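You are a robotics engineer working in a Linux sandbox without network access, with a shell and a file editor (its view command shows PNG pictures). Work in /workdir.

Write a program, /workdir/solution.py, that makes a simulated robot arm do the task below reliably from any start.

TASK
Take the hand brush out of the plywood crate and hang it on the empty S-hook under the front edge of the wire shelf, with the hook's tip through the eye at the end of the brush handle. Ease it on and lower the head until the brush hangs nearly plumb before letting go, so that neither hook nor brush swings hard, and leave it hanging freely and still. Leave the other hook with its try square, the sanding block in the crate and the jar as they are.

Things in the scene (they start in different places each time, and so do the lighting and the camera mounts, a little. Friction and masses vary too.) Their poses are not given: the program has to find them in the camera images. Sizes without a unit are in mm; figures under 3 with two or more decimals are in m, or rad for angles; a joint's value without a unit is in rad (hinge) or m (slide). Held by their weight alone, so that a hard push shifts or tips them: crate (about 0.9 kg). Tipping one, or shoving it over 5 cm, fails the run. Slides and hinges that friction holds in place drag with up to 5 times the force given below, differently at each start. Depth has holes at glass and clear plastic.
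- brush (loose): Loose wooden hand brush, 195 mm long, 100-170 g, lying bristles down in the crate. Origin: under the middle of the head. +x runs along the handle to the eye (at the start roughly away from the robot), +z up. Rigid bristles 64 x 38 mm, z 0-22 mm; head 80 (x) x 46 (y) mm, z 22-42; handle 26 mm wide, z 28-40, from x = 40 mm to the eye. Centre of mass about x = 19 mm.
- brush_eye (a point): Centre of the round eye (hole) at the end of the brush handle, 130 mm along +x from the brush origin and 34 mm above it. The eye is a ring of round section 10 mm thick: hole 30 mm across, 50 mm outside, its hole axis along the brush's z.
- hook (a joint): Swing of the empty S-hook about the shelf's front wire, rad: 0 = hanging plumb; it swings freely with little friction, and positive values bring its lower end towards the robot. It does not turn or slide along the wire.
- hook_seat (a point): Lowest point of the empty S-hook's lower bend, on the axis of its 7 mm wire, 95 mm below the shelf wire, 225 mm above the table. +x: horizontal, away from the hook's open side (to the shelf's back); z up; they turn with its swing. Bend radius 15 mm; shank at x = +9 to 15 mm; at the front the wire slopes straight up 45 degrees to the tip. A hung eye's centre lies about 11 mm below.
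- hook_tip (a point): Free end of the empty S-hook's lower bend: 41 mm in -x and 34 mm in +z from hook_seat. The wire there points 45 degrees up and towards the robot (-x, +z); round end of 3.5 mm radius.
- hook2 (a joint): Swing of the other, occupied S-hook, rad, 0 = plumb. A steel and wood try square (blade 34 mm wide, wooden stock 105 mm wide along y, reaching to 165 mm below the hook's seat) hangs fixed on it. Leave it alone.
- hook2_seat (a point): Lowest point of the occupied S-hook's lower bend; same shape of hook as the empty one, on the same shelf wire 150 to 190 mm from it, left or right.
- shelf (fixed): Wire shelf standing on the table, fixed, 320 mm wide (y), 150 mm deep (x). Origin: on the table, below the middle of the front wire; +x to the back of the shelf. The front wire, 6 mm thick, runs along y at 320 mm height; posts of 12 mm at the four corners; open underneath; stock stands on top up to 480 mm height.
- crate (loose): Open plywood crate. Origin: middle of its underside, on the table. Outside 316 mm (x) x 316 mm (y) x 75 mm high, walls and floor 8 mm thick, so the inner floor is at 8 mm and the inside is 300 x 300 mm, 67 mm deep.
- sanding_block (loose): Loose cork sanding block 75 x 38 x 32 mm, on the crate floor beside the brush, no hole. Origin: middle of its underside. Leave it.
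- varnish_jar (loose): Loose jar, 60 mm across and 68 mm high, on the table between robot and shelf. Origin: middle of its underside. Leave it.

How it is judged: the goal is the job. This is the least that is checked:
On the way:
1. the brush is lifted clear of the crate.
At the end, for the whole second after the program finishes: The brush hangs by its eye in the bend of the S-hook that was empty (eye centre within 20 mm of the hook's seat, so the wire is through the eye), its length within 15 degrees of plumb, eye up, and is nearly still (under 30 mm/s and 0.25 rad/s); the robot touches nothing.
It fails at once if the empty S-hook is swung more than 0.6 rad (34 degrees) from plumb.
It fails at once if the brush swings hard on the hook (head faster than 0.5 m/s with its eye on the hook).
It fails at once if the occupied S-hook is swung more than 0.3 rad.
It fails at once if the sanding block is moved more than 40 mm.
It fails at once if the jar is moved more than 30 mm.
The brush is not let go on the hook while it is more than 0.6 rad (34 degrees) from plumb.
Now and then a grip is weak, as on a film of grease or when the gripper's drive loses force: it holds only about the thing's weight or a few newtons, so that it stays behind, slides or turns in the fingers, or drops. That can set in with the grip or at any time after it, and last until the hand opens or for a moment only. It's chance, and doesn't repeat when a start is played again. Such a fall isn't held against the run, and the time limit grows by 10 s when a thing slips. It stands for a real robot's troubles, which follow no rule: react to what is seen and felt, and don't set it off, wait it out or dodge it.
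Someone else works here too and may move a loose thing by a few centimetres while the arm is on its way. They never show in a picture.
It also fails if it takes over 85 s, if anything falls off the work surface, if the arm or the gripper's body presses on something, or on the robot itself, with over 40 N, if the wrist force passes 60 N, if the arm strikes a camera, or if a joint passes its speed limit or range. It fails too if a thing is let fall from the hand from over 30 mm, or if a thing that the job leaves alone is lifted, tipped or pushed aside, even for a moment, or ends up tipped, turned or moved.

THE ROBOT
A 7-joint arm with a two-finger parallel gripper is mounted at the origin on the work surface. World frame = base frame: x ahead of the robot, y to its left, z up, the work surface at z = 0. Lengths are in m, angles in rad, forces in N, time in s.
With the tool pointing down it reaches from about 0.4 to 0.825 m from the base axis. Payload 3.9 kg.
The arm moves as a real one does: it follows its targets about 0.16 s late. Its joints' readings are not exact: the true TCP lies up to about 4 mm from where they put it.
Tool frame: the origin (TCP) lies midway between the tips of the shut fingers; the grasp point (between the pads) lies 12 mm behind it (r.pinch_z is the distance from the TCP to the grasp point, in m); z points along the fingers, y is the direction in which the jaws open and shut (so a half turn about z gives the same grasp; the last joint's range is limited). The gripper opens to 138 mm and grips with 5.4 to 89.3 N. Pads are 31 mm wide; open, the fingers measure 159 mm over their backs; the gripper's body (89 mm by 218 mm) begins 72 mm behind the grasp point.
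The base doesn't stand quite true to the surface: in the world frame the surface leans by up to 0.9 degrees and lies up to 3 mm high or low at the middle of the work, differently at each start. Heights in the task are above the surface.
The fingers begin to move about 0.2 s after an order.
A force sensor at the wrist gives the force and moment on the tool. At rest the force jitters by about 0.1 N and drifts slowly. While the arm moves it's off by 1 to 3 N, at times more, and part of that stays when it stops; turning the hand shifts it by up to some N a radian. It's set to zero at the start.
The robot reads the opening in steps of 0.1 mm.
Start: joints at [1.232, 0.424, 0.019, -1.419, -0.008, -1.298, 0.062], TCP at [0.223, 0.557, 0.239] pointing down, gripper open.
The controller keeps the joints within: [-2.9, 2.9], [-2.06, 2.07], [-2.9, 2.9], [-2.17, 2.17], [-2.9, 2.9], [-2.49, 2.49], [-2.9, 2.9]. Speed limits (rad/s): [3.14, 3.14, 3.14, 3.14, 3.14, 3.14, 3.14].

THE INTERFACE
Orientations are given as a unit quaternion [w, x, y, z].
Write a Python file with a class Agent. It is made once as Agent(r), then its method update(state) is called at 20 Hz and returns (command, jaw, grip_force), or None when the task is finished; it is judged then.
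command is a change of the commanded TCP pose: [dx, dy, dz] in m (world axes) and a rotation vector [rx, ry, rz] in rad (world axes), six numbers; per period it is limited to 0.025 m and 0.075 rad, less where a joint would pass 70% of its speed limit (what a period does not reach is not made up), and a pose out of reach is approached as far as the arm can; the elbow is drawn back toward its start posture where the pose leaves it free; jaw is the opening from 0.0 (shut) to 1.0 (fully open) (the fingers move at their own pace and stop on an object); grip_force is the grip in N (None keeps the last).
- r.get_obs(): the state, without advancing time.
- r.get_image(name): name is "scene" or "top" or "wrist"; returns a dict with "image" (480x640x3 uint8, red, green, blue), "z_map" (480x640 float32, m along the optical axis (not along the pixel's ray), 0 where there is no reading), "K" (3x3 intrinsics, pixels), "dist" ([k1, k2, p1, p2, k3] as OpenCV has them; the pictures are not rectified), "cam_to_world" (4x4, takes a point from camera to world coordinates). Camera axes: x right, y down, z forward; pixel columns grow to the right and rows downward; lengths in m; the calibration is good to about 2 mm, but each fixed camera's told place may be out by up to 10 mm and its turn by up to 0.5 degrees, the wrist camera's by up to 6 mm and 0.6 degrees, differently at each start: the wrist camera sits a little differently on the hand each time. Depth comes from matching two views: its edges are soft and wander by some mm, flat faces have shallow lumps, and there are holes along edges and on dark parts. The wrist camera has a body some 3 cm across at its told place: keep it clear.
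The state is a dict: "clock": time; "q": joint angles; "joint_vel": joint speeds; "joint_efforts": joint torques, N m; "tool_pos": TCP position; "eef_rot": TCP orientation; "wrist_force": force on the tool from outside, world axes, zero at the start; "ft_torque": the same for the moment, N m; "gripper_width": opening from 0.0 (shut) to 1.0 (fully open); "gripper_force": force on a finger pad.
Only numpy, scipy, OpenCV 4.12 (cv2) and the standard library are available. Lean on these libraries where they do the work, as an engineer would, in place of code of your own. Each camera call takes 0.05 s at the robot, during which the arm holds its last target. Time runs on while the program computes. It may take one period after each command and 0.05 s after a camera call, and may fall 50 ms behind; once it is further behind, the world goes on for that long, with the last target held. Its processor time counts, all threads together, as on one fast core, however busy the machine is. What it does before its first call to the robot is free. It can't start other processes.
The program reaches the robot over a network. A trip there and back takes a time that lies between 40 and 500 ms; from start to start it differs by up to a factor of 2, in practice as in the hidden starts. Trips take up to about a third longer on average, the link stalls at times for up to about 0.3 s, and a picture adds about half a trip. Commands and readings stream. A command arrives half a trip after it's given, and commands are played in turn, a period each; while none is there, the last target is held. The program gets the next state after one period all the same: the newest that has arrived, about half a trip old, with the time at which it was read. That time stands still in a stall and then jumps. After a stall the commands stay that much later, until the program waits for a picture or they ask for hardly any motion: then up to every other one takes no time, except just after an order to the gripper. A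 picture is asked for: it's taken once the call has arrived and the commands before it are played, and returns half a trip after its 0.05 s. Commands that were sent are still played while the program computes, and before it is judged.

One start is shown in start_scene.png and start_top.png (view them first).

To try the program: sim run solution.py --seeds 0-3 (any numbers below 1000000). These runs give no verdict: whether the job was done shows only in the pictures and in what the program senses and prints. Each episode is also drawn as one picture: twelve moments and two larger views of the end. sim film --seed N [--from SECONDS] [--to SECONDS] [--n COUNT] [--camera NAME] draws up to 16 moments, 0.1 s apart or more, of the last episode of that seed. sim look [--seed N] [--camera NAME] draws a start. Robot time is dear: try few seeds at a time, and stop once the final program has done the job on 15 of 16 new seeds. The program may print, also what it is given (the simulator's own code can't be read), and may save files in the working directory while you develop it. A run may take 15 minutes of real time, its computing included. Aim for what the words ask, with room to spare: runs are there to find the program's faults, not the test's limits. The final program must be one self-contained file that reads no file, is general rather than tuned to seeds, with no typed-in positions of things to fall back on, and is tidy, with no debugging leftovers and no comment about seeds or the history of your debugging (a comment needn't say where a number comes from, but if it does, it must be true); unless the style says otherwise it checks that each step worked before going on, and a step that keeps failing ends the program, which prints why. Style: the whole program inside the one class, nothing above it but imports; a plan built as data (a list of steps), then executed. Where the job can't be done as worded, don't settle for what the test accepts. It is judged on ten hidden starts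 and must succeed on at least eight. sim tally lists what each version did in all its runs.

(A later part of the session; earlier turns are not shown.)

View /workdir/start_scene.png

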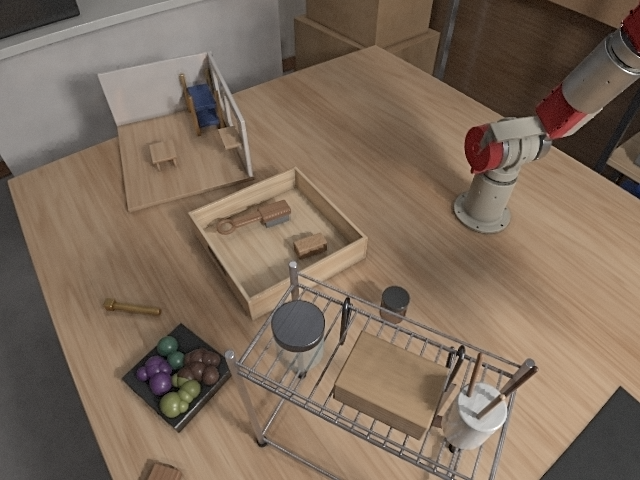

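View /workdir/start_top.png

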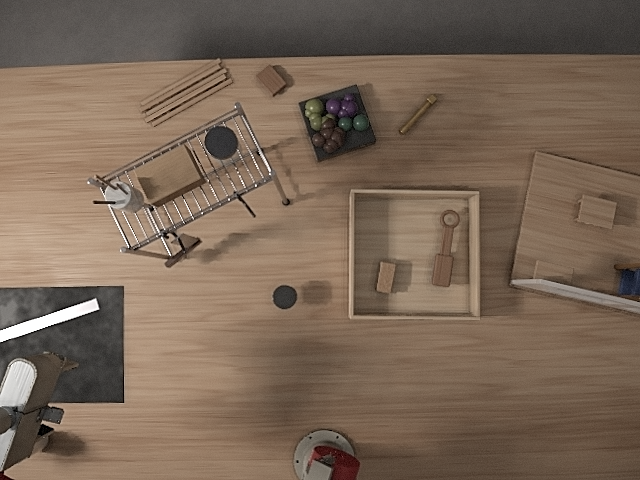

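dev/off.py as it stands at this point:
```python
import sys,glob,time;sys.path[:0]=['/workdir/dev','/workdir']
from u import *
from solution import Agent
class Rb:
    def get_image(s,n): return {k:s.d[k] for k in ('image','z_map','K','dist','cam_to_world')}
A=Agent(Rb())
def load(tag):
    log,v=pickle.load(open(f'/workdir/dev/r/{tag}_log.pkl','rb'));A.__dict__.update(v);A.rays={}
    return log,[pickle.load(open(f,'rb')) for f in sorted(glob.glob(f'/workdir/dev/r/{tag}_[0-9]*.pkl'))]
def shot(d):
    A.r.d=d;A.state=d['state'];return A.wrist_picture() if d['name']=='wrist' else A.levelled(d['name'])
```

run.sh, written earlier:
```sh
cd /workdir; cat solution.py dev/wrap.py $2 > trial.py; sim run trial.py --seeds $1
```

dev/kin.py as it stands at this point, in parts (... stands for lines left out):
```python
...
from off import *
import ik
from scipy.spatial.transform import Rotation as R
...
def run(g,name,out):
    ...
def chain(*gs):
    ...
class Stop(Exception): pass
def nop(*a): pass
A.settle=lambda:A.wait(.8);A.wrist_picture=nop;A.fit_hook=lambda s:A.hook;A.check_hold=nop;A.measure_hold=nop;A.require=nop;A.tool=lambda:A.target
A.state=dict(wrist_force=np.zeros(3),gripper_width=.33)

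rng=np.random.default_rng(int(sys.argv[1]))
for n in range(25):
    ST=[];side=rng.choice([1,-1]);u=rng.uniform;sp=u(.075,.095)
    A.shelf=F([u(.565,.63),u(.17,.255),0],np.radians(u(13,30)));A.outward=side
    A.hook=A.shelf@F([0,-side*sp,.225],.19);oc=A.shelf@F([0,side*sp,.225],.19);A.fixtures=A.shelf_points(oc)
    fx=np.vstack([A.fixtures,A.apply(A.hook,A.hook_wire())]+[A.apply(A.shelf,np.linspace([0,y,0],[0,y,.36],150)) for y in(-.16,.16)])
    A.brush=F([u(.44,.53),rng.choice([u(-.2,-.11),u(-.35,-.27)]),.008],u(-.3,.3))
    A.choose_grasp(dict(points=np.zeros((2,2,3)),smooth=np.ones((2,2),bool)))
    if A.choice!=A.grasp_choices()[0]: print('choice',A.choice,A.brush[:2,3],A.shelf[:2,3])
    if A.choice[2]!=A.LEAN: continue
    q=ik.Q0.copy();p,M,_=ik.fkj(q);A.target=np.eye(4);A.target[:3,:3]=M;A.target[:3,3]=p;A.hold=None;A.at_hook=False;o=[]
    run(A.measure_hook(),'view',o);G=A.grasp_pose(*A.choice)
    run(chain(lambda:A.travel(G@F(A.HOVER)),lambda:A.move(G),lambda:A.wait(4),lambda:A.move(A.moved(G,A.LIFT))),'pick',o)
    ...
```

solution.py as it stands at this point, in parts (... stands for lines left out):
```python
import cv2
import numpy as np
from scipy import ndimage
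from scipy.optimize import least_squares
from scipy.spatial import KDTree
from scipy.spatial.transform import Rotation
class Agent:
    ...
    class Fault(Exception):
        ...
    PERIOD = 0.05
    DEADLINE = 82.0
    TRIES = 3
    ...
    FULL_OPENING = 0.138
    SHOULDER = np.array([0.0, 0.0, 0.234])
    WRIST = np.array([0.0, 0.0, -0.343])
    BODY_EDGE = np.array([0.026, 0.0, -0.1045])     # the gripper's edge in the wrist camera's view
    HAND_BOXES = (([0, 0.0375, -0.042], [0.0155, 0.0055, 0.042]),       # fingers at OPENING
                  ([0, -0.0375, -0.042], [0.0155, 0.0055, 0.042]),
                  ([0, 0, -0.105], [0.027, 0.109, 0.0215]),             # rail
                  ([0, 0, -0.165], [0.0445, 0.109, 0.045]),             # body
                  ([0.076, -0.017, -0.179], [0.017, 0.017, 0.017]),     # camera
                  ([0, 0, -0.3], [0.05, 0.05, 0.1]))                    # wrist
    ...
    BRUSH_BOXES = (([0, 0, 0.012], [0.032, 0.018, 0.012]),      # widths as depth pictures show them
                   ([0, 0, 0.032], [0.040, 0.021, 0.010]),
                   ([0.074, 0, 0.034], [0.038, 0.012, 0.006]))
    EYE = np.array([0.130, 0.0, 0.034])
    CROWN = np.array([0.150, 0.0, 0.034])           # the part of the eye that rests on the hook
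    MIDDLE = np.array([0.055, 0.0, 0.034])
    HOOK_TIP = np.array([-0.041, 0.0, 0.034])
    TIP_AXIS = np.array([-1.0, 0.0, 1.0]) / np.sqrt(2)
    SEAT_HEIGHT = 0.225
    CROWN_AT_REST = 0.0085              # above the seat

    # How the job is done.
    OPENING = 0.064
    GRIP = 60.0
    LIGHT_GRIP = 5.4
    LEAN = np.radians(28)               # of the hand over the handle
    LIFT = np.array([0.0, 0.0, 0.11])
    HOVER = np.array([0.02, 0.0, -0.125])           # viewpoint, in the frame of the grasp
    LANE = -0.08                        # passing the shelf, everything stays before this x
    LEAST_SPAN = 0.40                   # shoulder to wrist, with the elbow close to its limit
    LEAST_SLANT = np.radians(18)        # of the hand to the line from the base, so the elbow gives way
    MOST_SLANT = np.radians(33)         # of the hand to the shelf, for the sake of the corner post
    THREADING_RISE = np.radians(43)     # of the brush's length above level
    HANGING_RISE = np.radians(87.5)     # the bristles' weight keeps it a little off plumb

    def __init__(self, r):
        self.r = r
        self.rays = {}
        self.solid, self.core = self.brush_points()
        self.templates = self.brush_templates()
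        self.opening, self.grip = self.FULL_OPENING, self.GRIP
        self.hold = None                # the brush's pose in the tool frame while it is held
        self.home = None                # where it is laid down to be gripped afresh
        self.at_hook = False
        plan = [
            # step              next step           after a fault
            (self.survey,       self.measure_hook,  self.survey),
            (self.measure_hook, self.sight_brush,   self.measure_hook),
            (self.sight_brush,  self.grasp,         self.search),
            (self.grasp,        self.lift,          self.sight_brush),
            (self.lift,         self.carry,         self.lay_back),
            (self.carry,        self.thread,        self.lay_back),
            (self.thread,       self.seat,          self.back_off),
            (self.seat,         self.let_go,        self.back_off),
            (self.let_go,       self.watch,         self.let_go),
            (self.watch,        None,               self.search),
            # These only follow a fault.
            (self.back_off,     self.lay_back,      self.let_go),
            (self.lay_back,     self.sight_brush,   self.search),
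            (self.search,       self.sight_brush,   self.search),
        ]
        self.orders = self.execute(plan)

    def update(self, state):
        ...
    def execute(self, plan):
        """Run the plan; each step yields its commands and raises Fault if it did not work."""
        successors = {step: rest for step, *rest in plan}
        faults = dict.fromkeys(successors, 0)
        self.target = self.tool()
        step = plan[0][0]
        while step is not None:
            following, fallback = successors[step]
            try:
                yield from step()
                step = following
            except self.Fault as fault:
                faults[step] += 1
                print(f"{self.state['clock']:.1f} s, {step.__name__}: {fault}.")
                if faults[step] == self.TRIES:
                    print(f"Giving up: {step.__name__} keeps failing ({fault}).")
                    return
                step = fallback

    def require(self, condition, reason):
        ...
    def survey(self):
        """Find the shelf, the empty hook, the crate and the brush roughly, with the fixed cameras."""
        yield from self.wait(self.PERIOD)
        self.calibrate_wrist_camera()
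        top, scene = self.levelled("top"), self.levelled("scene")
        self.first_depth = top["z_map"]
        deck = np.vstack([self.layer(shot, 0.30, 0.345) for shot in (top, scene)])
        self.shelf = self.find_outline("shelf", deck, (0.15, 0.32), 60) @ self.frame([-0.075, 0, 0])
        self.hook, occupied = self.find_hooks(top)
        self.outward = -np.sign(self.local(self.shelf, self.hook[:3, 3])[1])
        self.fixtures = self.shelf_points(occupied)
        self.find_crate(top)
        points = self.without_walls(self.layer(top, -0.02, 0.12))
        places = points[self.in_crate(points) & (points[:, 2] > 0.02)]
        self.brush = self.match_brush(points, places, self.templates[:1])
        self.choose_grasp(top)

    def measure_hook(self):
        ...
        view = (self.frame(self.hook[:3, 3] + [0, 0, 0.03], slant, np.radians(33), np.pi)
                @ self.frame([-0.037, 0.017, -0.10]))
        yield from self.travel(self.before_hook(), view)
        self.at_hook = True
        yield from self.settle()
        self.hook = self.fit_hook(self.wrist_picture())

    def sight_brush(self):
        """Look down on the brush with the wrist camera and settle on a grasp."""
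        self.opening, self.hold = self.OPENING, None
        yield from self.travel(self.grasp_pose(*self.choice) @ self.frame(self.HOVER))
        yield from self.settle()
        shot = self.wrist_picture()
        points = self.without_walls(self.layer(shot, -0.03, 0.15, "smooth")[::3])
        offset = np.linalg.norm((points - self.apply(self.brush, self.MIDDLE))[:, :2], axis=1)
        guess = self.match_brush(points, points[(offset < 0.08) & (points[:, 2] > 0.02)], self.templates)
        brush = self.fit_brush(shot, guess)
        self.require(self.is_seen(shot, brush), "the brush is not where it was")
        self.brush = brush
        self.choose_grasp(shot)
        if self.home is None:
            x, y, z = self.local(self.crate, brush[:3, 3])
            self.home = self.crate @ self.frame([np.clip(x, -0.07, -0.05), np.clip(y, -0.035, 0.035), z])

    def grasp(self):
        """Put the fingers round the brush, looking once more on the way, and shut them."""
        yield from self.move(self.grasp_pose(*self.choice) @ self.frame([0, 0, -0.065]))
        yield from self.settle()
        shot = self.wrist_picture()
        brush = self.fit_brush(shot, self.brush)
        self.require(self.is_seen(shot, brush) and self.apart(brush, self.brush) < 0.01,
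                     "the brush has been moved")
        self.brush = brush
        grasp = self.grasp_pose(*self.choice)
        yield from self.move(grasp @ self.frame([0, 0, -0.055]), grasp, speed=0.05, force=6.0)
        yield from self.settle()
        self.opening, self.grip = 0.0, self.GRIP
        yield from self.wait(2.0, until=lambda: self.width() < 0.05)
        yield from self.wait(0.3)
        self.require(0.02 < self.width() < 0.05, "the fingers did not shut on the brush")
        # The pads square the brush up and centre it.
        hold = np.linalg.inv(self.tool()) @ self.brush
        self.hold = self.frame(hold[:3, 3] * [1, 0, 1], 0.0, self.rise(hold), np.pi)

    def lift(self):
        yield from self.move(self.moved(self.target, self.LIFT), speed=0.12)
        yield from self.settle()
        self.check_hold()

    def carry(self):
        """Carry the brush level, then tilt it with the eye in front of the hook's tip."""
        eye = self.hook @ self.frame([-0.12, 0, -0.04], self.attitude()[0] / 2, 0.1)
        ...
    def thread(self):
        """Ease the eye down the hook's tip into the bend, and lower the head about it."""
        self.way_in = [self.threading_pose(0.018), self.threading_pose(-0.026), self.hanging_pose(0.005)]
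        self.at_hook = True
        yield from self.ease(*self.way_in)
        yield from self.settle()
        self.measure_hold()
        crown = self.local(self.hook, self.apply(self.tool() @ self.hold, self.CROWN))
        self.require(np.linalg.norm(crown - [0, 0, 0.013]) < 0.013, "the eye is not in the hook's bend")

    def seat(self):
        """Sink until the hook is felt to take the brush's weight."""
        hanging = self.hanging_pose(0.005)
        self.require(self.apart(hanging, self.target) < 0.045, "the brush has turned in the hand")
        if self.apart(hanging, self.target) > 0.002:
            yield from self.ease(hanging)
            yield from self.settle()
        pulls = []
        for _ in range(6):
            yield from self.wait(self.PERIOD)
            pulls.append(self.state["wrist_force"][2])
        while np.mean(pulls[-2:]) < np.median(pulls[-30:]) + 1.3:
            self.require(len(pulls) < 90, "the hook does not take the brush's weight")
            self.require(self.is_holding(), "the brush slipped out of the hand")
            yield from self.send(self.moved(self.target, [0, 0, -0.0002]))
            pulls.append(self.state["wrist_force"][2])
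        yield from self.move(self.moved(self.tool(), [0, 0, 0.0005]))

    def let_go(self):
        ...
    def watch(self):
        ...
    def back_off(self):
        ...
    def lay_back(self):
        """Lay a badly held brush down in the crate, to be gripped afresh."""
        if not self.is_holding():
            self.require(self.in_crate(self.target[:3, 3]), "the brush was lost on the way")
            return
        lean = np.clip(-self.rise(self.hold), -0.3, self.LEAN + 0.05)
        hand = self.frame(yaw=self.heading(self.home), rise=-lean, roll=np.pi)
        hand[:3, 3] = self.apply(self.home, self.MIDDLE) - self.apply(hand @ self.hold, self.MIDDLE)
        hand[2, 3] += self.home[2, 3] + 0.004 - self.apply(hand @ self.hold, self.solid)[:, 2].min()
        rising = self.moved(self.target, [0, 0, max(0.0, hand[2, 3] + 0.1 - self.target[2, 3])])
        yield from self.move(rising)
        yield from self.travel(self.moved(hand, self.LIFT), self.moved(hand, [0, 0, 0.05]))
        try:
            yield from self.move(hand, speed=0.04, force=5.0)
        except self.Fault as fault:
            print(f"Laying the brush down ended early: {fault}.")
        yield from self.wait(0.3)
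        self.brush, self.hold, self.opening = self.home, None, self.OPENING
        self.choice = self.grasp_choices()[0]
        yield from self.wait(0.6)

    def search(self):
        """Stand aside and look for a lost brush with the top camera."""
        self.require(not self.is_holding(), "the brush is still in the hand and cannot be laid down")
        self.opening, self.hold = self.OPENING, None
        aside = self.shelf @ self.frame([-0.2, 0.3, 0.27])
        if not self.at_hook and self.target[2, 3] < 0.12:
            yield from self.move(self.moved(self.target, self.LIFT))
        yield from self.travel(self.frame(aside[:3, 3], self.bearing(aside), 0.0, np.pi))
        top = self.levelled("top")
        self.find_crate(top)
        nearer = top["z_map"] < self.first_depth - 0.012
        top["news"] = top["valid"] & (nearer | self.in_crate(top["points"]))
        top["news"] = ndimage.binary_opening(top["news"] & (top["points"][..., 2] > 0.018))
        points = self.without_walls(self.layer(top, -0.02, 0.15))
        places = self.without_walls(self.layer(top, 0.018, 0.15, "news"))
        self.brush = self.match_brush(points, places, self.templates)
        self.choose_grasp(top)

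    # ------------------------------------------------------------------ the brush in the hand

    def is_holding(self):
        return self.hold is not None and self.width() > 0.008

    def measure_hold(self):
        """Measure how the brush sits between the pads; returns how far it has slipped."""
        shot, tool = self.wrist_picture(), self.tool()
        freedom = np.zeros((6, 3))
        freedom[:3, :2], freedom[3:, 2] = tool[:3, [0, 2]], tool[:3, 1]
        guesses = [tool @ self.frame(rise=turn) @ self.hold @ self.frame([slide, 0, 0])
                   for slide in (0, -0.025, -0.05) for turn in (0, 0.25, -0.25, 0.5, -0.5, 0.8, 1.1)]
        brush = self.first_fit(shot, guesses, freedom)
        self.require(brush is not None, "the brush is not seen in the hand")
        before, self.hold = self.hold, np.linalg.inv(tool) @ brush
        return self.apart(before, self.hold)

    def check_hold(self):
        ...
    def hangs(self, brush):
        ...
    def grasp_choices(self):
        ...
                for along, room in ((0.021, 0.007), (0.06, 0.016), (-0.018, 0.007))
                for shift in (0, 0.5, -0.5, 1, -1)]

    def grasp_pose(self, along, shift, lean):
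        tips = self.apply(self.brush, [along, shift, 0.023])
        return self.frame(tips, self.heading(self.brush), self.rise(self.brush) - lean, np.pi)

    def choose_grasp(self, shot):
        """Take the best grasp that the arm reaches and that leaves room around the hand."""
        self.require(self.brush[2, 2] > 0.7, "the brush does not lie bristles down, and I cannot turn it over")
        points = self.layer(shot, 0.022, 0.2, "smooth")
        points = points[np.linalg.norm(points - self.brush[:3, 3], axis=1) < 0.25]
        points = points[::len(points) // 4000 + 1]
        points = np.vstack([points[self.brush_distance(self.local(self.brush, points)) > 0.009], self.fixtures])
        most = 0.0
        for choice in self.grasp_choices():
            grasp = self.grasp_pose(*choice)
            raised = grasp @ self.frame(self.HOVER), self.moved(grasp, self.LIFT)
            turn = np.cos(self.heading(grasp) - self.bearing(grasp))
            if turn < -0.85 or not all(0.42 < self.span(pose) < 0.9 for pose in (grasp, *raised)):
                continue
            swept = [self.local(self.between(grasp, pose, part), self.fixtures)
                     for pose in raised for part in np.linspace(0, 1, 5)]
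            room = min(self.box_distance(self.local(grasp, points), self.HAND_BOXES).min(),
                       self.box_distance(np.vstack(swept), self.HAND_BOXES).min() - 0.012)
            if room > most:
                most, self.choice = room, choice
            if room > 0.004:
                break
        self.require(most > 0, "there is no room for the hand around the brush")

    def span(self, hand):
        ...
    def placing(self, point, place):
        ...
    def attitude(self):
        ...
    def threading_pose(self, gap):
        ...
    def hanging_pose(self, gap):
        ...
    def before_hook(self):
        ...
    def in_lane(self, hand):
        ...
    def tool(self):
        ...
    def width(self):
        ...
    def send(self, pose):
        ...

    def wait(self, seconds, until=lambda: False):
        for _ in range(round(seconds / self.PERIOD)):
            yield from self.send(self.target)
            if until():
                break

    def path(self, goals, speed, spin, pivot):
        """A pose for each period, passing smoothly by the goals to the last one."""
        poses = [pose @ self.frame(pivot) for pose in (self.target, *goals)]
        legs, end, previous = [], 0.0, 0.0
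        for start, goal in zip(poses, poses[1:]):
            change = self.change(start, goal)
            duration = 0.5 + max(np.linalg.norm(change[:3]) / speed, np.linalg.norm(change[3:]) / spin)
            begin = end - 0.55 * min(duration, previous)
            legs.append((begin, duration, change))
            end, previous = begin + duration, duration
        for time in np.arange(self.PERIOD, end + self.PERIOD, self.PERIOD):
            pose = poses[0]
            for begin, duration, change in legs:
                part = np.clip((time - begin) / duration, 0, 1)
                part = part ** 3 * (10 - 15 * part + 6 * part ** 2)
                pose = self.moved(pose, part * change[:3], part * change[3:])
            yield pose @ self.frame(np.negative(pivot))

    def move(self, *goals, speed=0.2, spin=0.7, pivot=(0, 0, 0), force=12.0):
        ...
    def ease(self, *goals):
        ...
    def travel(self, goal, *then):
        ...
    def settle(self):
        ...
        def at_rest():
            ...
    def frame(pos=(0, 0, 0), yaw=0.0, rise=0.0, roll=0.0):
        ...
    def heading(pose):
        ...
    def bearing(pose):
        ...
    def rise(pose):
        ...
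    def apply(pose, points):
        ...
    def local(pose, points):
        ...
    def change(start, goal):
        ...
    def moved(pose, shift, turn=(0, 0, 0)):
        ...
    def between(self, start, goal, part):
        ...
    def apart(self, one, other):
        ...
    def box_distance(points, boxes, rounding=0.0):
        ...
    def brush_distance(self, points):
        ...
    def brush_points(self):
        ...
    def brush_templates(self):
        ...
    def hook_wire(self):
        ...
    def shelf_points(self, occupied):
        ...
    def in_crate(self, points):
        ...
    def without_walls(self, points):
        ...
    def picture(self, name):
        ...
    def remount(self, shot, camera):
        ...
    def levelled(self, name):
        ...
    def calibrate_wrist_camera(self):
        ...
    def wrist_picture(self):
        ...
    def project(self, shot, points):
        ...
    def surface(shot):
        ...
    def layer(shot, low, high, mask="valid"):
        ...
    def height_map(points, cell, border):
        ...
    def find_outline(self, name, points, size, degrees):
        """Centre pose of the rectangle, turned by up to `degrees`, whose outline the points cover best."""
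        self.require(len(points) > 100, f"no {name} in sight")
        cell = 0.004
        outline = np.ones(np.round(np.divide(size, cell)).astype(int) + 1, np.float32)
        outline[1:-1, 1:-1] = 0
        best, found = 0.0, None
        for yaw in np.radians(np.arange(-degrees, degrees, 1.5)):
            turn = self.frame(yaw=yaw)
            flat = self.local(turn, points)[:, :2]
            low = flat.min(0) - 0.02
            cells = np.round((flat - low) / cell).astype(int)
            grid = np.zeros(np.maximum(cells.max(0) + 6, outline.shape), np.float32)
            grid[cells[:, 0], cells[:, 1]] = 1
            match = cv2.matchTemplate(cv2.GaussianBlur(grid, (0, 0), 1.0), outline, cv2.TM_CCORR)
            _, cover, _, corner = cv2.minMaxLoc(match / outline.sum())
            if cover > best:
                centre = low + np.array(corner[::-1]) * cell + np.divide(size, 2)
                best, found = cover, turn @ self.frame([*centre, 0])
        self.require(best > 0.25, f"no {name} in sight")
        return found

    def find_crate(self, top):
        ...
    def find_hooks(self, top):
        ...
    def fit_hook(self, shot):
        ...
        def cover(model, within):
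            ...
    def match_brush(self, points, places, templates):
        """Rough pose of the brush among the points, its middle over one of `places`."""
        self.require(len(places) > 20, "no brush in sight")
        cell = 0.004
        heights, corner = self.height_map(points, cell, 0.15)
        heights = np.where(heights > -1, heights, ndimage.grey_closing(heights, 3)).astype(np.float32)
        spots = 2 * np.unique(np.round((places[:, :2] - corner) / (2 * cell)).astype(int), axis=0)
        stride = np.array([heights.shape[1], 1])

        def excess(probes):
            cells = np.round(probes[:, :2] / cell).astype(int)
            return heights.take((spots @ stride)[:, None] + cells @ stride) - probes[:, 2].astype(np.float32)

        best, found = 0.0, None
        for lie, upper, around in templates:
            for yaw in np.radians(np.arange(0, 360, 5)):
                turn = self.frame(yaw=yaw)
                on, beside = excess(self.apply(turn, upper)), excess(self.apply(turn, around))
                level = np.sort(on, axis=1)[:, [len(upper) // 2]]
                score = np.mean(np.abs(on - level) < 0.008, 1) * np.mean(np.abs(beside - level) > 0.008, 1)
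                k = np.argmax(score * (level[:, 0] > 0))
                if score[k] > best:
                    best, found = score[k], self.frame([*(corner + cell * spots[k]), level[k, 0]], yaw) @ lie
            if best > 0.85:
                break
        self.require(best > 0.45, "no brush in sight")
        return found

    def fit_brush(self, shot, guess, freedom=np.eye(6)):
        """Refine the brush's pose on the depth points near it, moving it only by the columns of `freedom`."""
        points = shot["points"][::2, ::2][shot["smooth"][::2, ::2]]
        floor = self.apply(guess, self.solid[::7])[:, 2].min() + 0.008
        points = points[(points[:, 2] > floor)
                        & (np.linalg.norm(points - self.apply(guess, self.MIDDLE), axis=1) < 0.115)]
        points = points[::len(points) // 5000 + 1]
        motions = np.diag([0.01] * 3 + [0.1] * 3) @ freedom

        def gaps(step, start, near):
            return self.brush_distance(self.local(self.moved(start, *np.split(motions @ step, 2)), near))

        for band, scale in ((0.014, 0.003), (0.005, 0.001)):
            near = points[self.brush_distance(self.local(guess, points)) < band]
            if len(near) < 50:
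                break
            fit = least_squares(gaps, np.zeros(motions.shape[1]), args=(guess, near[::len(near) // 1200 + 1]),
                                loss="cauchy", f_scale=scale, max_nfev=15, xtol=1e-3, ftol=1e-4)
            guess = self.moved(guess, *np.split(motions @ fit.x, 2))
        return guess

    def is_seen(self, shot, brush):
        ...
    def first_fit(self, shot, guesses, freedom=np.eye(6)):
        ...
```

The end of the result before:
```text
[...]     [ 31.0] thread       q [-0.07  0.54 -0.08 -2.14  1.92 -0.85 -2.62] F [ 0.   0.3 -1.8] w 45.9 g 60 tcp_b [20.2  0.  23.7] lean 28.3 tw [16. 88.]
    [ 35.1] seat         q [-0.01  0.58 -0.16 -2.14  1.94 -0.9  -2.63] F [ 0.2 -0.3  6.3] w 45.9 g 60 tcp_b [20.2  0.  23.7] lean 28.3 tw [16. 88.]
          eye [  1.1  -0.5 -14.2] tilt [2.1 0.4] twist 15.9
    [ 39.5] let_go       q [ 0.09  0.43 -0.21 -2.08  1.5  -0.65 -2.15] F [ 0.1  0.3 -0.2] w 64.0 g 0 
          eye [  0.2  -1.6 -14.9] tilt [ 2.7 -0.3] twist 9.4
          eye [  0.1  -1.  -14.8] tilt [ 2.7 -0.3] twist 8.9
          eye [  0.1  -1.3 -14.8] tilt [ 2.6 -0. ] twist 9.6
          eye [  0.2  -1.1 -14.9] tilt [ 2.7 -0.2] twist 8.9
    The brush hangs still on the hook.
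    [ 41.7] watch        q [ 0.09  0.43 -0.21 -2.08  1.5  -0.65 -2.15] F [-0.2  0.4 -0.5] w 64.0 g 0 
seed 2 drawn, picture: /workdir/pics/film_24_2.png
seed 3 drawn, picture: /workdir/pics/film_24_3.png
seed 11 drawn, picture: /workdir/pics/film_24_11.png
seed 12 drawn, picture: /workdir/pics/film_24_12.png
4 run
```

```bash
cd /workdir; sed -i 's/self.moved(self.tool(), \[0, 0, 0.0005\])/self.moved(self.tool(), [0, 0, 0.001])/; s/self.hanging_pose(0.005)/self.hanging_pose(0.004)/' solution.py
cat > dev/inj.sh <<'E'
# seed step tick ticks opening
cat > /workdir/dev/inj.py <<P
_B2=Agent
class Agent(_B2):
    _k=0
    def update(s,st):
        c=super().update(st)
        if s._step=='$2' or s._k>$3: s._k+=1
        if c is not None and $3<s._k<=$3+$4: return c[0],$5/138,c[2]
        return c
P
sh /workdir/dev/run.sh $1 dev/inj.py | cut -c1-190
E
sh dev/inj.sh 13 carry 32 8 56; sh dev/inj.sh 14 thread 2 8 56
```

```text
seed 13: ran (39.36 s, 1.2 s of it while the program computed)
  peaks (forces smoothed over 0.04 s; joint_speed as a share of its limit): {'wrist_N': 3.56, 'joint_speed': 0.4}
  printed:
    tag 92070
          choice [ 0.021 -0.004  0.489] brush [ 0.469 -0.13   0.008] hd -15 rise 0 up 1.00 shelf [-0.252 -0.296  0.008]
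    [  0.0] survey       q [ 1.24  0.43  0.03 -1.43 -0.   -1.29  0.06] F [0. 0. 0.] w 138.0 g 0 
    [  6.2] measure_hook q [ 0.09  0.16 -0.12 -1.66  0.51 -0.93 -0.96] F [-0.2  1.  -1.1] w 64.0 g 0 
    [ 11.4] sight_brush  q [-0.24  0.81  0.02 -1.12  0.   -1.7   0.04] F [ 0.9  0.8 -1.3] w 64.0 g 0 
    [ 17.4] grasp        q [-0.22  0.77  0.03 -1.52 -0.05 -1.36 -0.03] F [ 0.8  0.8 -1.5] w 46.1 g 8 tcp_b [20.8 -0.  23. ] lean 28.0 tw [ 3. 88.]
    [ 18.6] lift         q [-0.22  0.68  0.03 -1.47 -0.04 -1.49 -0.04] F [ 0.6  0.3 -1.4] w 0.5 g 0 tcp_b [20.8 -0.  23. ] lean 28.0 tw [ 3. 88.]
    18.6 s, lift: the brush slipped out of the hand.
    [ 18.6] lay_back     q [-0.22  0.68  0.03 -1.47 -0.04 -1.49 -0.04] F [ 0.6  0.3 -1.4] w 0.5 g 0 tcp_b [20.8 -0.  23. ] lean 28.0 tw [ 3. 88.]
    [ 20.2] sight_brush  q [-0.23  0.79  0.07 -1.18 -0.07 -1.67 -0.02] F [ 0.5  0.7 -1.2] w 64.0 g 0 
    [ 25.9] grasp        q [-0.22  0.77  0.03 -1.51 -0.05 -1.36 -0.03] F [ 0.5  0.7 -1.5] w 46.1 g 16 tcp_b [20.7 -0.  23. ] lean 28.0 tw [ 3. 88.]
    [ 28.0] lift         q [-0.22  0.64  0.03 -1.43 -0.04 -1.56 -0.04] F [ 0.4  0.5 -1.8] w 46.1 g 15 tcp_b [21.   0.  23.2] lean 28.1 tw [ 3. 88.]
    [ 32.2] carry        q [ 0.13  0.2   0.05 -1.86  0.13 -0.85 -0.46] F [ 0.5  0.4 -1.3] w 0.5 g 0 tcp_b [21.   0.  23.2] lean 28.1 tw [ 3. 88.]
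    32.2 s, carry: the brush is not seen in the hand.
    [ 32.2] lay_back     q [ 0.13  0.2   0.05 -1.86  0.13 -0.85 -0.46] F [ 0.5  0.4 -1.3] w 0.5 g 0 tcp_b [21.   0.  23.2] lean 28.1 tw [ 3. 88.]
    32.2 s, lay_back: the brush was lost on the way.
          choice [0.021 0.    0.489] brush [0.59  0.114 0.023] hd 55 rise 0 up 0.00 shelf [-0.056 -0.107  0.023]
    [ 34.9] search       q [ 0.79  0.26  0.26 -1.58 -0.07 -1.3   0.12] F [-0.7  0.8 -0.2] w 64.0 g 0 
    34.9 s, search: the brush does not lie bristles down, and I cannot turn it over.
          choice [0.021 0.    0.489] brush [0.59  0.113 0.022] hd 55 rise 0 up 0.00 shelf [-0.057 -0.108  0.022]
    [ 36.1] search       q [ 0.84  0.29  0.23 -1.54 -0.07 -1.33  0.12] F [ 0.7  0.4 -1.5] w 64.0 g 0 
    36.1 s, search: the brush does not lie bristles down, and I cannot turn it over.
          choice [0.021 0.    0.489] brush [0.59  0.114 0.023] hd 55 rise 0 up 0.00 shelf [-0.056 -0.107  0.023]
    [ 37.3] search       q [ 0.87  0.29  0.19 -1.53 -0.06 -1.33  0.11] F [ 0.3  0.6 -1.2] w 64.0 g 0 
    37.3 s, search: the brush does not lie bristles down, and I cannot turn it over.
    Giving up: search keeps failing (the brush does not lie bristles down, and I cannot turn it over).
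seed 13 drawn, picture: /workdir/pics/film_25_13.png
1 run
seed 14: ran (39.28 s, 1.03 s of it while the program computed)
  peaks (forces smoothed over 0.04 s; joint_speed as a share of its limit): {'wrist_N': 3.21, 'joint_speed': 0.44}
  printed:
    tag 95265
    [  0.0] survey       q [ 1.23  0.42  0.03 -1.43 -0.   -1.29  0.06] F [0. 0. 0.] w 138.0 g 0 
    [  5.3] measure_hook q [ 0.98 -0.   -0.21 -1.94 -0.49 -0.78  0.91] F [ 0.1  0.1 -0.1] w 64.0 g 0 
    [ 10.5] sight_brush  q [-0.36  0.96 -0.07 -0.85 -0.1  -1.8  -0.32] F [-0.1  0.2 -0.2] w 64.0 g 0 
    [ 17.1] grasp        q [-0.43  0.91  0.01 -1.21 -0.16 -1.48 -0.29] F [0.1 0.2 0.7] w 45.9 g 60 tcp_b [21.1 -0.  22.4] lean 28.0 tw [-43.  88.]
    [ 19.2] lift         q [-0.43  0.81  0.02 -1.13 -0.17 -1.67 -0.31] F [ 0.2  0.1 -1.4] w 45.9 g 60 tcp_b [20.9 -0.  22.1] lean 28.1 tw [-42.  88.]
    [ 24.2] carry        q [ 0.61  0.14  0.   -1.98 -0.17 -0.78  0.55] F [ 0.   0.3 -1.6] w 45.9 g 60 tcp_b [20.9 -0.  22.1] lean 28.1 tw [-42.  88.]
    [ 26.1] thread       q [ 0.66  0.2  -0.05 -1.96 -0.16 -0.75  0.55] F [0.4 0.3 0. ] w 0.5 g 0 tcp_b [20.9 -0.  22.1] lean 28.1 tw [-42.  88.]
    26.1 s, thread: the brush slipped out of the hand.
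    [ 26.1] back_off     q [ 0.66  0.2  -0.05 -1.96 -0.16 -0.75  0.55] F [0.4 0.3 0. ] w 0.5 g 0 tcp_b [20.9 -0.  22.1] lean 28.1 tw [-42.  88.]
    26.1 s, back_off: the hand is empty.
    [ 30.1] let_go       q [ 1.54  0.8  -0.95 -2.13 -0.08  0.04  1.04] F [ 0.1  0.1 -0.1] w 0.5 g 0 
    [ 31.7] watch        q [ 1.54  0.79 -0.95 -2.12 -0.02  0.04  0.97] F [0.2 0.1 0. ] w 0.5 g 0 
    31.7 s, watch: the brush does not hang on the hook.
          choice [0.021 0.    0.489] brush [0.504 0.261 0.026] hd -5 rise 0 up 0.00 shelf [-0.051  0.101  0.026]
    [ 34.6] search       q [ 1.08  0.14 -0.22 -1.74  0.04 -1.27  0.02] F [0.1 0.5 0.2] w 64.0 g 0 
    34.6 s, search: the brush does not lie bristles down, and I cannot turn it over.
          choice [0.021 0.    0.489] brush [0.507 0.254 0.025] hd 0 rise 0 up 0.00 shelf [-0.052  0.093  0.025]
    [ 35.9] search       q [ 1.11  0.15 -0.15 -1.72  0.02 -1.27  0.05] F [-0.4  0.   0. ] w 64.0 g 0 
    35.9 s, search: the brush does not lie bristles down, and I cannot turn it over.
          choice [0.021 0.    0.489] brush [0.502 0.252 0.025] hd 5 rise 0 up 0.00 shelf [-0.057  0.094  0.025]
    [ 37.1] search       q [ 1.11  0.15 -0.13 -1.72  0.02 -1.27  0.05] F [ 0.7  0.2 -0.3] w 64.0 g 0 
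    37.1 s, search: the brush does not lie bristles down, and I cannot turn it over.
    Giving up: search keeps failing (the brush does not lie bristles down, and I cannot turn it over).
seed 14 drawn, picture: /workdir/pics/film_26_14.png
1 run
```

```bash
cd /workdir; python3 - <<'E'
import sys;sys.path.insert(0,'dev')
from off import *
T=[]
for tag in('92070','95265'):
    log,D=load(tag);d=[d for d in D if d['step']=='search'][0];s=shot(d)
    T.append(np.vstack([cv2.resize(a[110:330,80:400],None,fx=2.5,fy=2.5) for a in (s['image'][...,::-1],col(np.where(s['valid'],s['points'][...,2],np.nan),-.01,.09))]))
    if tag=='92070':
        print([(n[:2],round(st['clock'],1),round(st['gripper_width']*138),round(st['gripper_force'])) for n,st,t,o in log[::4] if 16.5<st['clock']<32.5 and st['gripper_width']<.45])
cv2.imwrite('m.png',np.hstack(T))
E
```

View /workdir/m.png

```text
[('gr', 17.1, 46, 60), ('gr', 17.3, 46, 10), ('li', 17.5, 46, 8), ('li', 17.7, 46, 8), ('li', 17.9, 46, 8), ('li', 18.1, 46, 8), ('li', 18.3, 13, 0), ('li', 18.5, 0, 0), ('si', 18.7, 0, 0), ('si', 18.9, 0, 0), ('si', 19.1, 21, 0), ('si', 19.3, 62, 0), ('gr', 25.7, 46, 60), ('li', 25.9, 46, 16), ('li', 26.1, 46, 15), ('li', 26.3, 46, 15), ('li', 26.5, 46, 15), ('li', 26.7, 46, 15), ('li', 26.9, 46, 15), ('li', 27.1, 46, 15), ('li', 27.3, 46, 15), ('li', 27.5, 46, 15), ('li', 27.7, 46, 15), ('li', 27.9, 46, 15), ('ca', 28.5, 46, 15), ('ca', 28.7, 46, 15), ('ca', 28.9, 46, 15), ('ca', 29.1, 46, 15), ('ca', 29.3, 46, 15), ('ca', 29.5, 46, 15), ('ca', 29.7, 46, 15), ('ca', 29.9, 46, 15), ('ca', 30.1, 46, 15), ('ca', 30.3, 46, 15), ('ca', 30.5, 52, 0), ('ca', 30.7, 56, 0), ('ca', 30.9, 47, 0), ('ca', 31.1, 3, 0), ('ca', 31.3, 0, 0), ('ca', 31.5, 0, 0), ('ca', 31.7, 0, 0), ('ca', 31.9, 0, 0), ('ca', 32.1, 0, 0)]
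```

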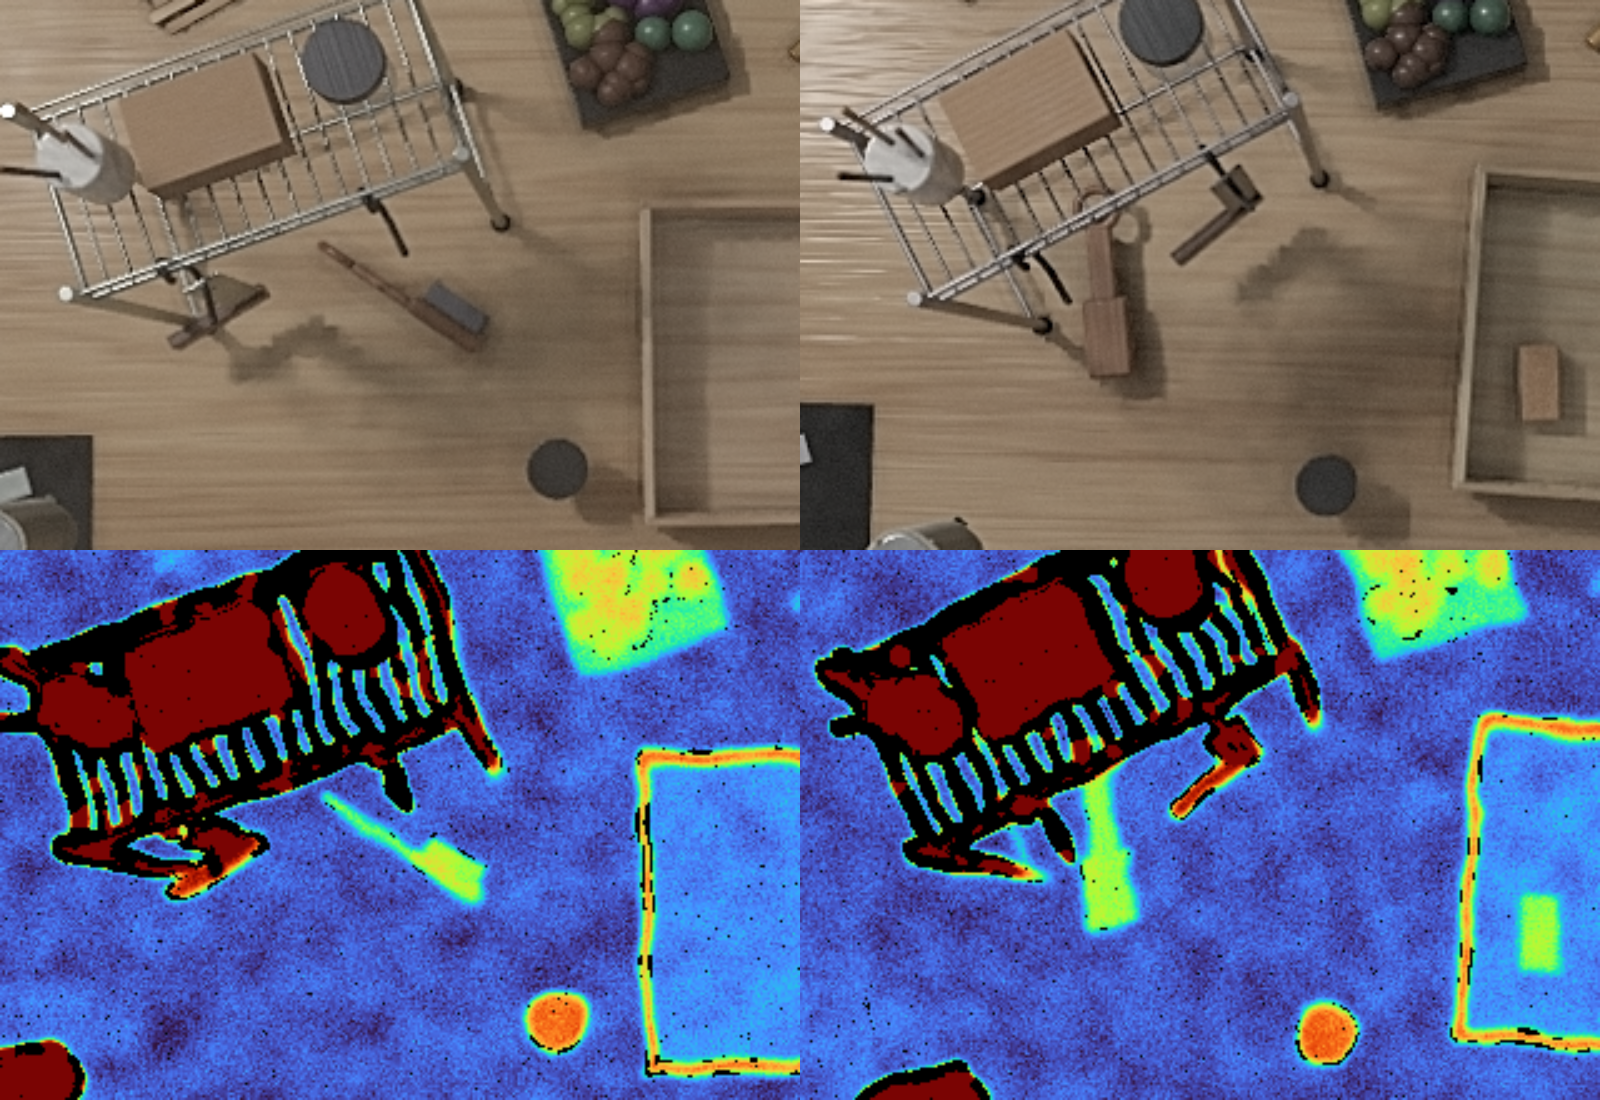

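```bash
cd /workdir; python3 - <<'E'
s=open('solution.py').read()
def rep(a,b):
    global s
    assert s.count(a)==1,(s.count(a),a); s=s.replace(a,b)
rep("""    HOVER = np.array([0.02, 0.0, -0.125])           # viewpoint, in the frame of the grasp
""","")
rep("self.travel(self.grasp_pose(*self.choice) @ self.frame(self.HOVER))","self.travel(self.viewpoint(self.choice, 0.10))")
rep("self.move(self.grasp_pose(*self.choice) @ self.frame([0, 0, -0.065]))","self.move(self.viewpoint(self.choice, 0.055))")
rep("""        grasp = self.grasp_pose(*self.choice)
        yield from self.move(grasp @ self.frame([0, 0, -0.055]), grasp, speed=0.05, force=6.0)
        yield from self.settle()
""","""        yield from self.move(self.viewpoint(self.choice, 0.045), self.grasp_pose(*self.choice),
                             speed=0.06, force=6.0)
        yield from self.settle()

    def grasp(self):
        \"\"\"Shut the fingers on the brush.\"\"\"
""")
rep('''    def grasp(self):
        """Put the fingers round the brush, looking once more on the way, and shut them."""''','''    def reach(self):
        """Put the fingers round the brush, looking once more on the way."""''')
rep("""        # The pads square""","""        self.require(self.grips_firmly(), "the grip is weak")
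        # The pads square""")
rep("""speed=0.12)
        yield from self.settle()
        self.check_hold()
""","""speed=0.12)
        yield from self.settle()
        self.check_hold()
        self.require(self.grips_firmly(), "the grip is weak")
""")
rep('''    def lift(self):
''','''    def lift(self):
        """Lift the brush clear of the crate's rim and check how it is held."""
''')
rep("""    def measure_hold(self):""","""    def grips_firmly(self):
        return self.state["gripper_force"] > 0.75 * self.GRIP

    def measure_hold(self):""")
rep("raised = grasp @ self.frame(self.HOVER), self.moved","raised = self.viewpoint(choice, 0.10), self.moved")
rep('''    def choose_grasp(self, shot):''','''    def viewpoint(self, choice, height):
        """A pose above a grasp: up along the fingers if they lean over the handle, else straight up."""
        ahead = height * np.tan(max(choice[2], 0.0)) * self.brush[:3, 0] * [1, 1, 0]
        return self.moved(self.grasp_pose(*choice), ahead + [0, 0, height])

    def choose_grasp(self, shot):''')
rep("""            (self.sight_brush,  self.grasp,         self.search),
""","""            (self.sight_brush,  self.plan_grasp,    self.search),
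            (self.plan_grasp,   self.reach,         None),
            (self.reach,        self.grasp,         self.sight_brush),
""")
rep("""                if faults[step] == self.TRIES:
                    print(f"Giving up: {step.__name__} keeps failing ({fault}).")""","""                if faults[step] == self.TRIES or fallback is None:
                    print(f"Giving up at {step.__name__}: {fault}.")""")
rep("TRIES = 3","TRIES = 4")
a=s.index('    def sight_brush');b=s.index('    def reach')
s=s[:a]+'''    def sight_brush(self):
        """Look down on the brush with the wrist camera."""
        yield from self.open_hand()
        yield from self.travel(self.viewpoint(self.choice, 0.11))
        yield from self.settle()
        self.view = self.wrist_picture()
        points = self.without_walls(self.layer(self.view, -0.03, 0.15, "smooth")[::3])
        offset = np.linalg.norm((points - self.apply(self.brush, self.MIDDLE))[:, :2], axis=1)
        guesses = self.match_brush(points, points[(offset < 0.08) & (points[:, 2] > 0.02)], self.templates)
        brush = self.first_fit(self.view, guesses)
        self.require(brush is not None, "the brush is not where it was")
        self.brush = brush
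        if self.home is None:
            x, y, z = self.local(self.crate, brush[:3, 3])
            self.home = self.crate @ self.frame([np.clip(x, -0.07, -0.05), np.clip(y, -0.035, 0.035), z])

    def plan_grasp(self):
        """Settle on a grasp for the brush as it lies."""
        self.require(self.brush[2, 2] > 0.7, "the brush does not lie bristles down, and I cannot turn it over")
        self.choose_grasp(self.view)
        yield from self.wait(self.PERIOD)

'''+s[b:]
rep('''around the hand."""
        self.require(self.brush[2, 2] > 0.7, "the brush does not lie bristles down, and I cannot turn it over")
''','''around the hand."""
''')
rep("self.viewpoint(choice, 0.10)","self.viewpoint(choice, 0.11)")
rep("self.templates[:1])","self.templates[:1])[0]")
rep("""        self.brush = self.match_brush(points, places, self.templates)
""","""        # From this far, only its place and direction can be trusted, not which side is up.
        found = self.match_brush(points, places, self.templates)[0]
        self.brush = (self.frame(self.apply(found, self.MIDDLE), self.heading(found), self.rise(found))
                      @ self.frame(-self.MIDDLE))
""")
rep('"""Rough pose of the brush among the points, its middle over one of `places`."""','"""Rough poses of the brush among the points, best first, its middle over one of `places`."""')
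a=s.index("        best, found = 0.0, None\n        for lie");b=s.index("    def fit_brush")
s=s[:a]+'''        def match(yaw, lie, upper, around):
            turn = self.frame(yaw=yaw)
            on, beside = excess(self.apply(turn, upper)), excess(self.apply(turn, around))
            level = np.sort(on, axis=1)[:, [len(upper) * 3 // 5]]
            agrees = np.where(on < -0.5, 0.5, np.abs(on - level) < 0.008)       # hidden parts count half
            score = agrees.mean(1) * np.mean(np.abs(beside - level) > 0.008, 1) * (level[:, 0] > 0)
            k = score.argmax()
            return score[k], self.frame([*(corner + cell * spots[k]), level[k, 0]], yaw) @ lie

        found = {}
        for template in templates:
            matches = dict(match(yaw, *template) for yaw in np.radians(np.arange(0, 360, 5)))
            found[max(matches)] = matches[max(matches)]
            if max(found) > 0.88:
                break
        self.require(max(found) > 0.45, "no brush in sight")
        return [found[score] for score in sorted(found, reverse=True)]

'''+s[b:]
rep('''    def path(self''','''    def open_hand(self):
        self.opening, self.hold = self.OPENING, None
        yield from self.wait(1.5, until=lambda: self.width() > self.OPENING - 0.005)

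    def path(self''')
rep("""        self.brush, self.hold, self.opening = self.home, None, self.OPENING
        self.choice = self.grasp_choices()[0]
        yield from self.wait(0.6)
""","""        yield from self.open_hand()
        self.brush, self.choice = self.home, self.grasp_choices()[0]
""")
rep("""        self.opening, self.hold = self.OPENING, None
        aside""","""        yield from self.open_hand()
        aside""")
rep("0.42 < self.span(pose)","0.41 < self.span(pose)")
open('solution.py','w').write(s)
w=open('dev/wrap.py').read()
w+='''    def sight_brush(s):
        b=s.brush
        yield from super().sight_brush()
        print('      brush moved',(s.change(b,s.brush)*[1e3,1e3,1e3,57,57,57]).round())
'''
open('dev/wrap.py','w').write(w)
E
sed -i 's/G@F(A.HOVER)/A.viewpoint(A.choice,.11)/' dev/kin.py
sh dev/inj.sh 14 thread 2 8 56; sh dev/inj.sh 15 carry 8 8 56
```

```text
seed 14: ran (43.94 s, 1.58 s of it while the program computed)
  peaks (forces smoothed over 0.04 s; joint_speed as a share of its limit): {'wrist_N': 3.48, 'joint_speed': 0.44}
  printed:
    tag 95265
    [  0.0] survey       q [ 1.23  0.42  0.03 -1.43 -0.   -1.29  0.06] F [0. 0. 0.] w 138.0 g 0 
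    [  5.3] measure_hook q [ 0.98 -0.   -0.21 -1.94 -0.49 -0.78  0.91] F [ 0.1  0.1 -0.2] w 64.0 g 0 
          brush moved [ 12. -15.  -4.  -0.  -0.   0.]
    [ 10.4] sight_brush  q [-0.35  0.91 -0.08 -0.92 -0.09 -1.77 -0.33] F [ 0.2  0.1 -0.1] w 64.0 g 0 
    [ 11.0] plan_grasp   q [-0.36  0.91 -0.06 -0.93 -0.11 -1.77 -0.32] F [0.1 0.  0.2] w 64.0 g 0 
    [ 16.1] reach        q [-0.42  0.91 -0.   -1.21 -0.16 -1.48 -0.29] F [0.1 0.4 0.1] w 64.0 g 0 
    [ 17.0] grasp        q [-0.43  0.91  0.01 -1.21 -0.16 -1.48 -0.29] F [0.4 0.  1.1] w 45.9 g 60 tcp_b [21.3 -0.  24.4] lean 27.9 tw [-43.  88.]
    [ 19.1] lift         q [-0.43  0.81  0.02 -1.12 -0.17 -1.67 -0.31] F [ 0.2 -0.1 -1.2] w 45.9 g 60 tcp_b [21.1  0.  24.1] lean 28.0 tw [-43.  88.]
    [ 24.1] carry        q [ 0.61  0.14  0.   -1.98 -0.17 -0.78  0.56] F [ 0.2  0.2 -1. ] w 45.9 g 60 tcp_b [20.9  0.  24.1] lean 28.0 tw [-43.  88.]
    [ 26.0] thread       q [ 0.66  0.19 -0.05 -1.96 -0.16 -0.75  0.56] F [ 0.1 -0.4  0.2] w 0.5 g 0 tcp_b [20.9  0.  24.1] lean 28.0 tw [-43.  88.]
    26.0 s, thread: the brush slipped out of the hand.
    [ 26.0] back_off     q [ 0.66  0.19 -0.05 -1.96 -0.16 -0.75  0.56] F [ 0.1 -0.4  0.2] w 0.5 g 0 tcp_b [20.9  0.  24.1] lean 28.0 tw [-43.  88.]
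    26.0 s, back_off: the hand is empty.
    [ 30.0] let_go       q [ 1.55  0.8  -0.95 -2.13 -0.09  0.04  1.07] F [ 0.3 -0.1  0. ] w 0.5 g 0 
    [ 31.6] watch        q [ 1.55  0.8  -0.95 -2.12 -0.02  0.03  1.  ] F [ 0.1  0.3 -0. ] w 0.5 g 0 
    31.6 s, watch: the brush does not hang on the hook.
          choice [0.021 0.    0.489] brush [ 0.516  0.216 -0.009] hd 10 rise 0 up 1.00 shelf [-0.063  0.055 -0.009]
    [ 35.3] search       q [ 1.1   0.14 -0.24 -1.74  0.04 -1.27  0.01] F [-0.1  1.6 -2.2] w 64.0 g 0 
    35.3 s, search: there is no room for the hand around the brush.
          choice [0.021 0.    0.489] brush [ 0.517  0.218 -0.01 ] hd 15 rise 0 up 1.00 shelf [-0.061  0.057 -0.01 ]
    [ 36.7] search       q [ 1.13  0.15 -0.16 -1.72  0.03 -1.27  0.05] F [ 0.3 -0.  -0.5] w 64.0 g 0 
    36.7 s, search: there is no room for the hand around the brush.
          choice [-0.018  0.    -0.45 ] brush [ 0.515  0.227 -0.012] hd 5 rise 0 up 1.00 shelf [-0.059  0.065 -0.012]
    [ 38.1] search       q [ 1.12  0.15 -0.15 -1.72  0.02 -1.27  0.05] F [ 0.7  0.2 -0.3] w 64.0 g 0 
          brush moved [ 4. 11. 32. 87. 10.  3.]
    [ 41.9] sight_brush  q [ 1.06  0.37 -0.53 -2.07 -0.08 -0.35  0.58] F [ 0.1 -0.1 -0.1] w 64.0 g 0 
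    [ 41.9] plan_grasp   q [ 1.06  0.37 -0.53 -2.07 -0.08 -0.35  0.58] F [ 0.1 -0.1 -0.1] w 64.0 g 0 
    41.9 s, plan_grasp: the brush does not lie bristles down, and I cannot turn it over.
    Giving up at plan_grasp: the brush does not lie bristles down, and I cannot turn it over.
seed 14 drawn, picture: /workdir/pics/film_27_14.png
1 run
seed 15: ran (63.86 s, 0.78 s of it while the program computed)
  peaks (forces smoothed over 0.04 s; joint_speed as a share of its limit): {'wrist_N': 4.79, 'joint_speed': 0.37}
  printed:
    tag 11486
    [  0.0] survey       q [ 1.23  0.43  0.03 -1.43 -0.01 -1.29  0.06] F [0. 0. 0.] w 138.0 g 0 
    [  6.0] measure_hook q [ 1.11  0.17 -0.3  -1.77 -0.54 -0.94  1.24] F [-0.6 -0.7 -1.4] w 64.0 g 0 
          brush moved [-5. 15. -6.  1.  1.  2.]
    [ 11.7] sight_brush  q [-0.29  0.85 -0.04 -1.02 -0.04 -1.75 -0.14] F [-0.1 -0.9 -1. ] w 64.0 g 0 
    [ 12.3] plan_grasp   q [-0.3   0.85 -0.01 -1.02 -0.05 -1.75 -0.13] F [-0.2 -0.7 -1.1] w 64.0 g 0 
    [ 17.4] reach        q [-0.3   0.84  0.02 -1.38 -0.09 -1.42 -0.12] F [-0.7 -1.1 -0.9] w 64.0 g 0 
    [ 18.4] grasp        q [-0.3   0.84  0.03 -1.38 -0.09 -1.42 -0.11] F [-0.7 -0.2 -0.6] w 45.9 g 60 tcp_b [20.6 -0.  22.5] lean 28.1 tw [-19.  88.]
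    [ 20.5] lift         q [-0.3   0.72  0.03 -1.3  -0.09 -1.62 -0.13] F [ 0.1 -0.5 -2.6] w 45.9 g 60 tcp_b [20.2 -0.  22.5] lean 28.1 tw [-19.  88.]
    [ 22.9] carry        q [ 0.04  0.41  0.09 -1.75 -0.02 -1.41  0.02] F [ 0.5 -0.4 -1.7] w 0.5 g 0 tcp_b [20.2 -0.  22.5] lean 28.1 tw [-19.  88.]
    22.9 s, carry: the brush slipped out of the hand.
    [ 22.9] lay_back     q [ 0.04  0.41  0.09 -1.75 -0.02 -1.41  0.02] F [ 0.5 -0.4 -1.7] w 0.5 g 0 tcp_b [20.2 -0.  22.5] lean 28.1 tw [-19.  88.]
    22.9 s, lay_back: the brush was lost on the way.
          choice [ 0.06  -0.016  0.489] brush [ 0.453 -0.202 -0.   ] hd 15 rise 0 up 1.00 shelf [-0.235 -0.375 -0.   ]
    [ 25.4] search       q [ 0.73  0.29  0.28 -1.57 -0.05 -1.35  0.16] F [-0.6  1.3  1.1] w 64.0 g 0 
          brush moved [ -9.  29.   4.   1.   1. -13.]
    [ 31.8] sight_brush  q [-0.12  0.82 -0.06 -1.14 -0.16 -1.63 -0.41] F [-0.1 -0.2 -0.9] w 64.0 g 0 
          choice [ 0.021 -0.004  0.489] brush [ 0.444 -0.173  0.004] hd 2 rise -1 up 1.00 shelf [-0.237 -0.344  0.004]
    [ 32.6] plan_grasp   q [-0.13  0.81 -0.05 -1.14 -0.16 -1.63 -0.41] F [-0.5 -0.1 -1.2] w 64.0 g 0 
    [ 37.5] reach        q [-0.19  0.77 -0.04 -1.54 -0.11 -1.32 -0.22] F [ 0.2 -0.4 -0.8] w 64.0 g 0 
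    [ 38.4] grasp        q [-0.19  0.77 -0.03 -1.54 -0.11 -1.32 -0.22] F [-0.  -0.6  0.3] w 45.9 g 60 tcp_b [21.  -0.  22.2] lean 28.1 tw [-18.  88.]
    [ 40.5] lift         q [-0.2   0.64 -0.02 -1.46 -0.12 -1.52 -0.24] F [ 0.  -0.7 -2.9] w 45.9 g 60 tcp_b [20.3 -0.  22.4] lean 28.2 tw [-18.  88.]
    [ 45.4] carry        q [ 0.65  0.18  0.   -1.92 -0.12 -0.8   0.49] F [-0.1 -0.6 -2.7] w 45.9 g 60 tcp_b [20.2 -0.  22.5] lean 28.2 tw [-18.  88.]
    [ 51.2] thread       q [ 1.38  0.86 -0.79 -2.14  0.34  0.48  0.53] F [-0.3 -0.8 -2.4] w 45.9 g 60 tcp_b [19.8  0.  23.1] lean 28.3 tw [-18.  88.]
    [ 55.0] seat         q [ 1.31  0.81 -0.68 -2.13  0.46  0.51  0.35] F [-0.  -0.8  3.6] w 45.9 g 60 tcp_b [19.8  0.  23.1] lean 28.3 tw [-18.  88.]
          eye [  1.   -1.5 -14.1] tilt [ 2.  -0.6] twist -17.7
    [ 59.6] let_go       q [ 1.35  0.64 -0.74 -2.08  0.43  0.1   0.27] F [ 0.  -0.4 -0.7] w 64.0 g 0 
          eye [  1.5  -0.9 -13.8] tilt [3.  0.9] twist -16.9
          eye [  1.6  -0.7 -13.8] tilt [2.9 0.9] twist -17.0
          eye [  1.5  -0.6 -13.8] tilt [2.9 0.8] twist -17.3
          eye [  1.4  -0.8 -14. ] tilt [2.9 0.9] twist -17.0
    The brush hangs still on the hook.
    [ 61.8] watch        q [ 1.35  0.64 -0.74 -2.08  0.43  0.1   0.27] F [ 0.  -0.1 -1.2] w 64.0 g 0 
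seed 15 drawn, picture: /workdir/pics/film_28_15.png
1 run
```

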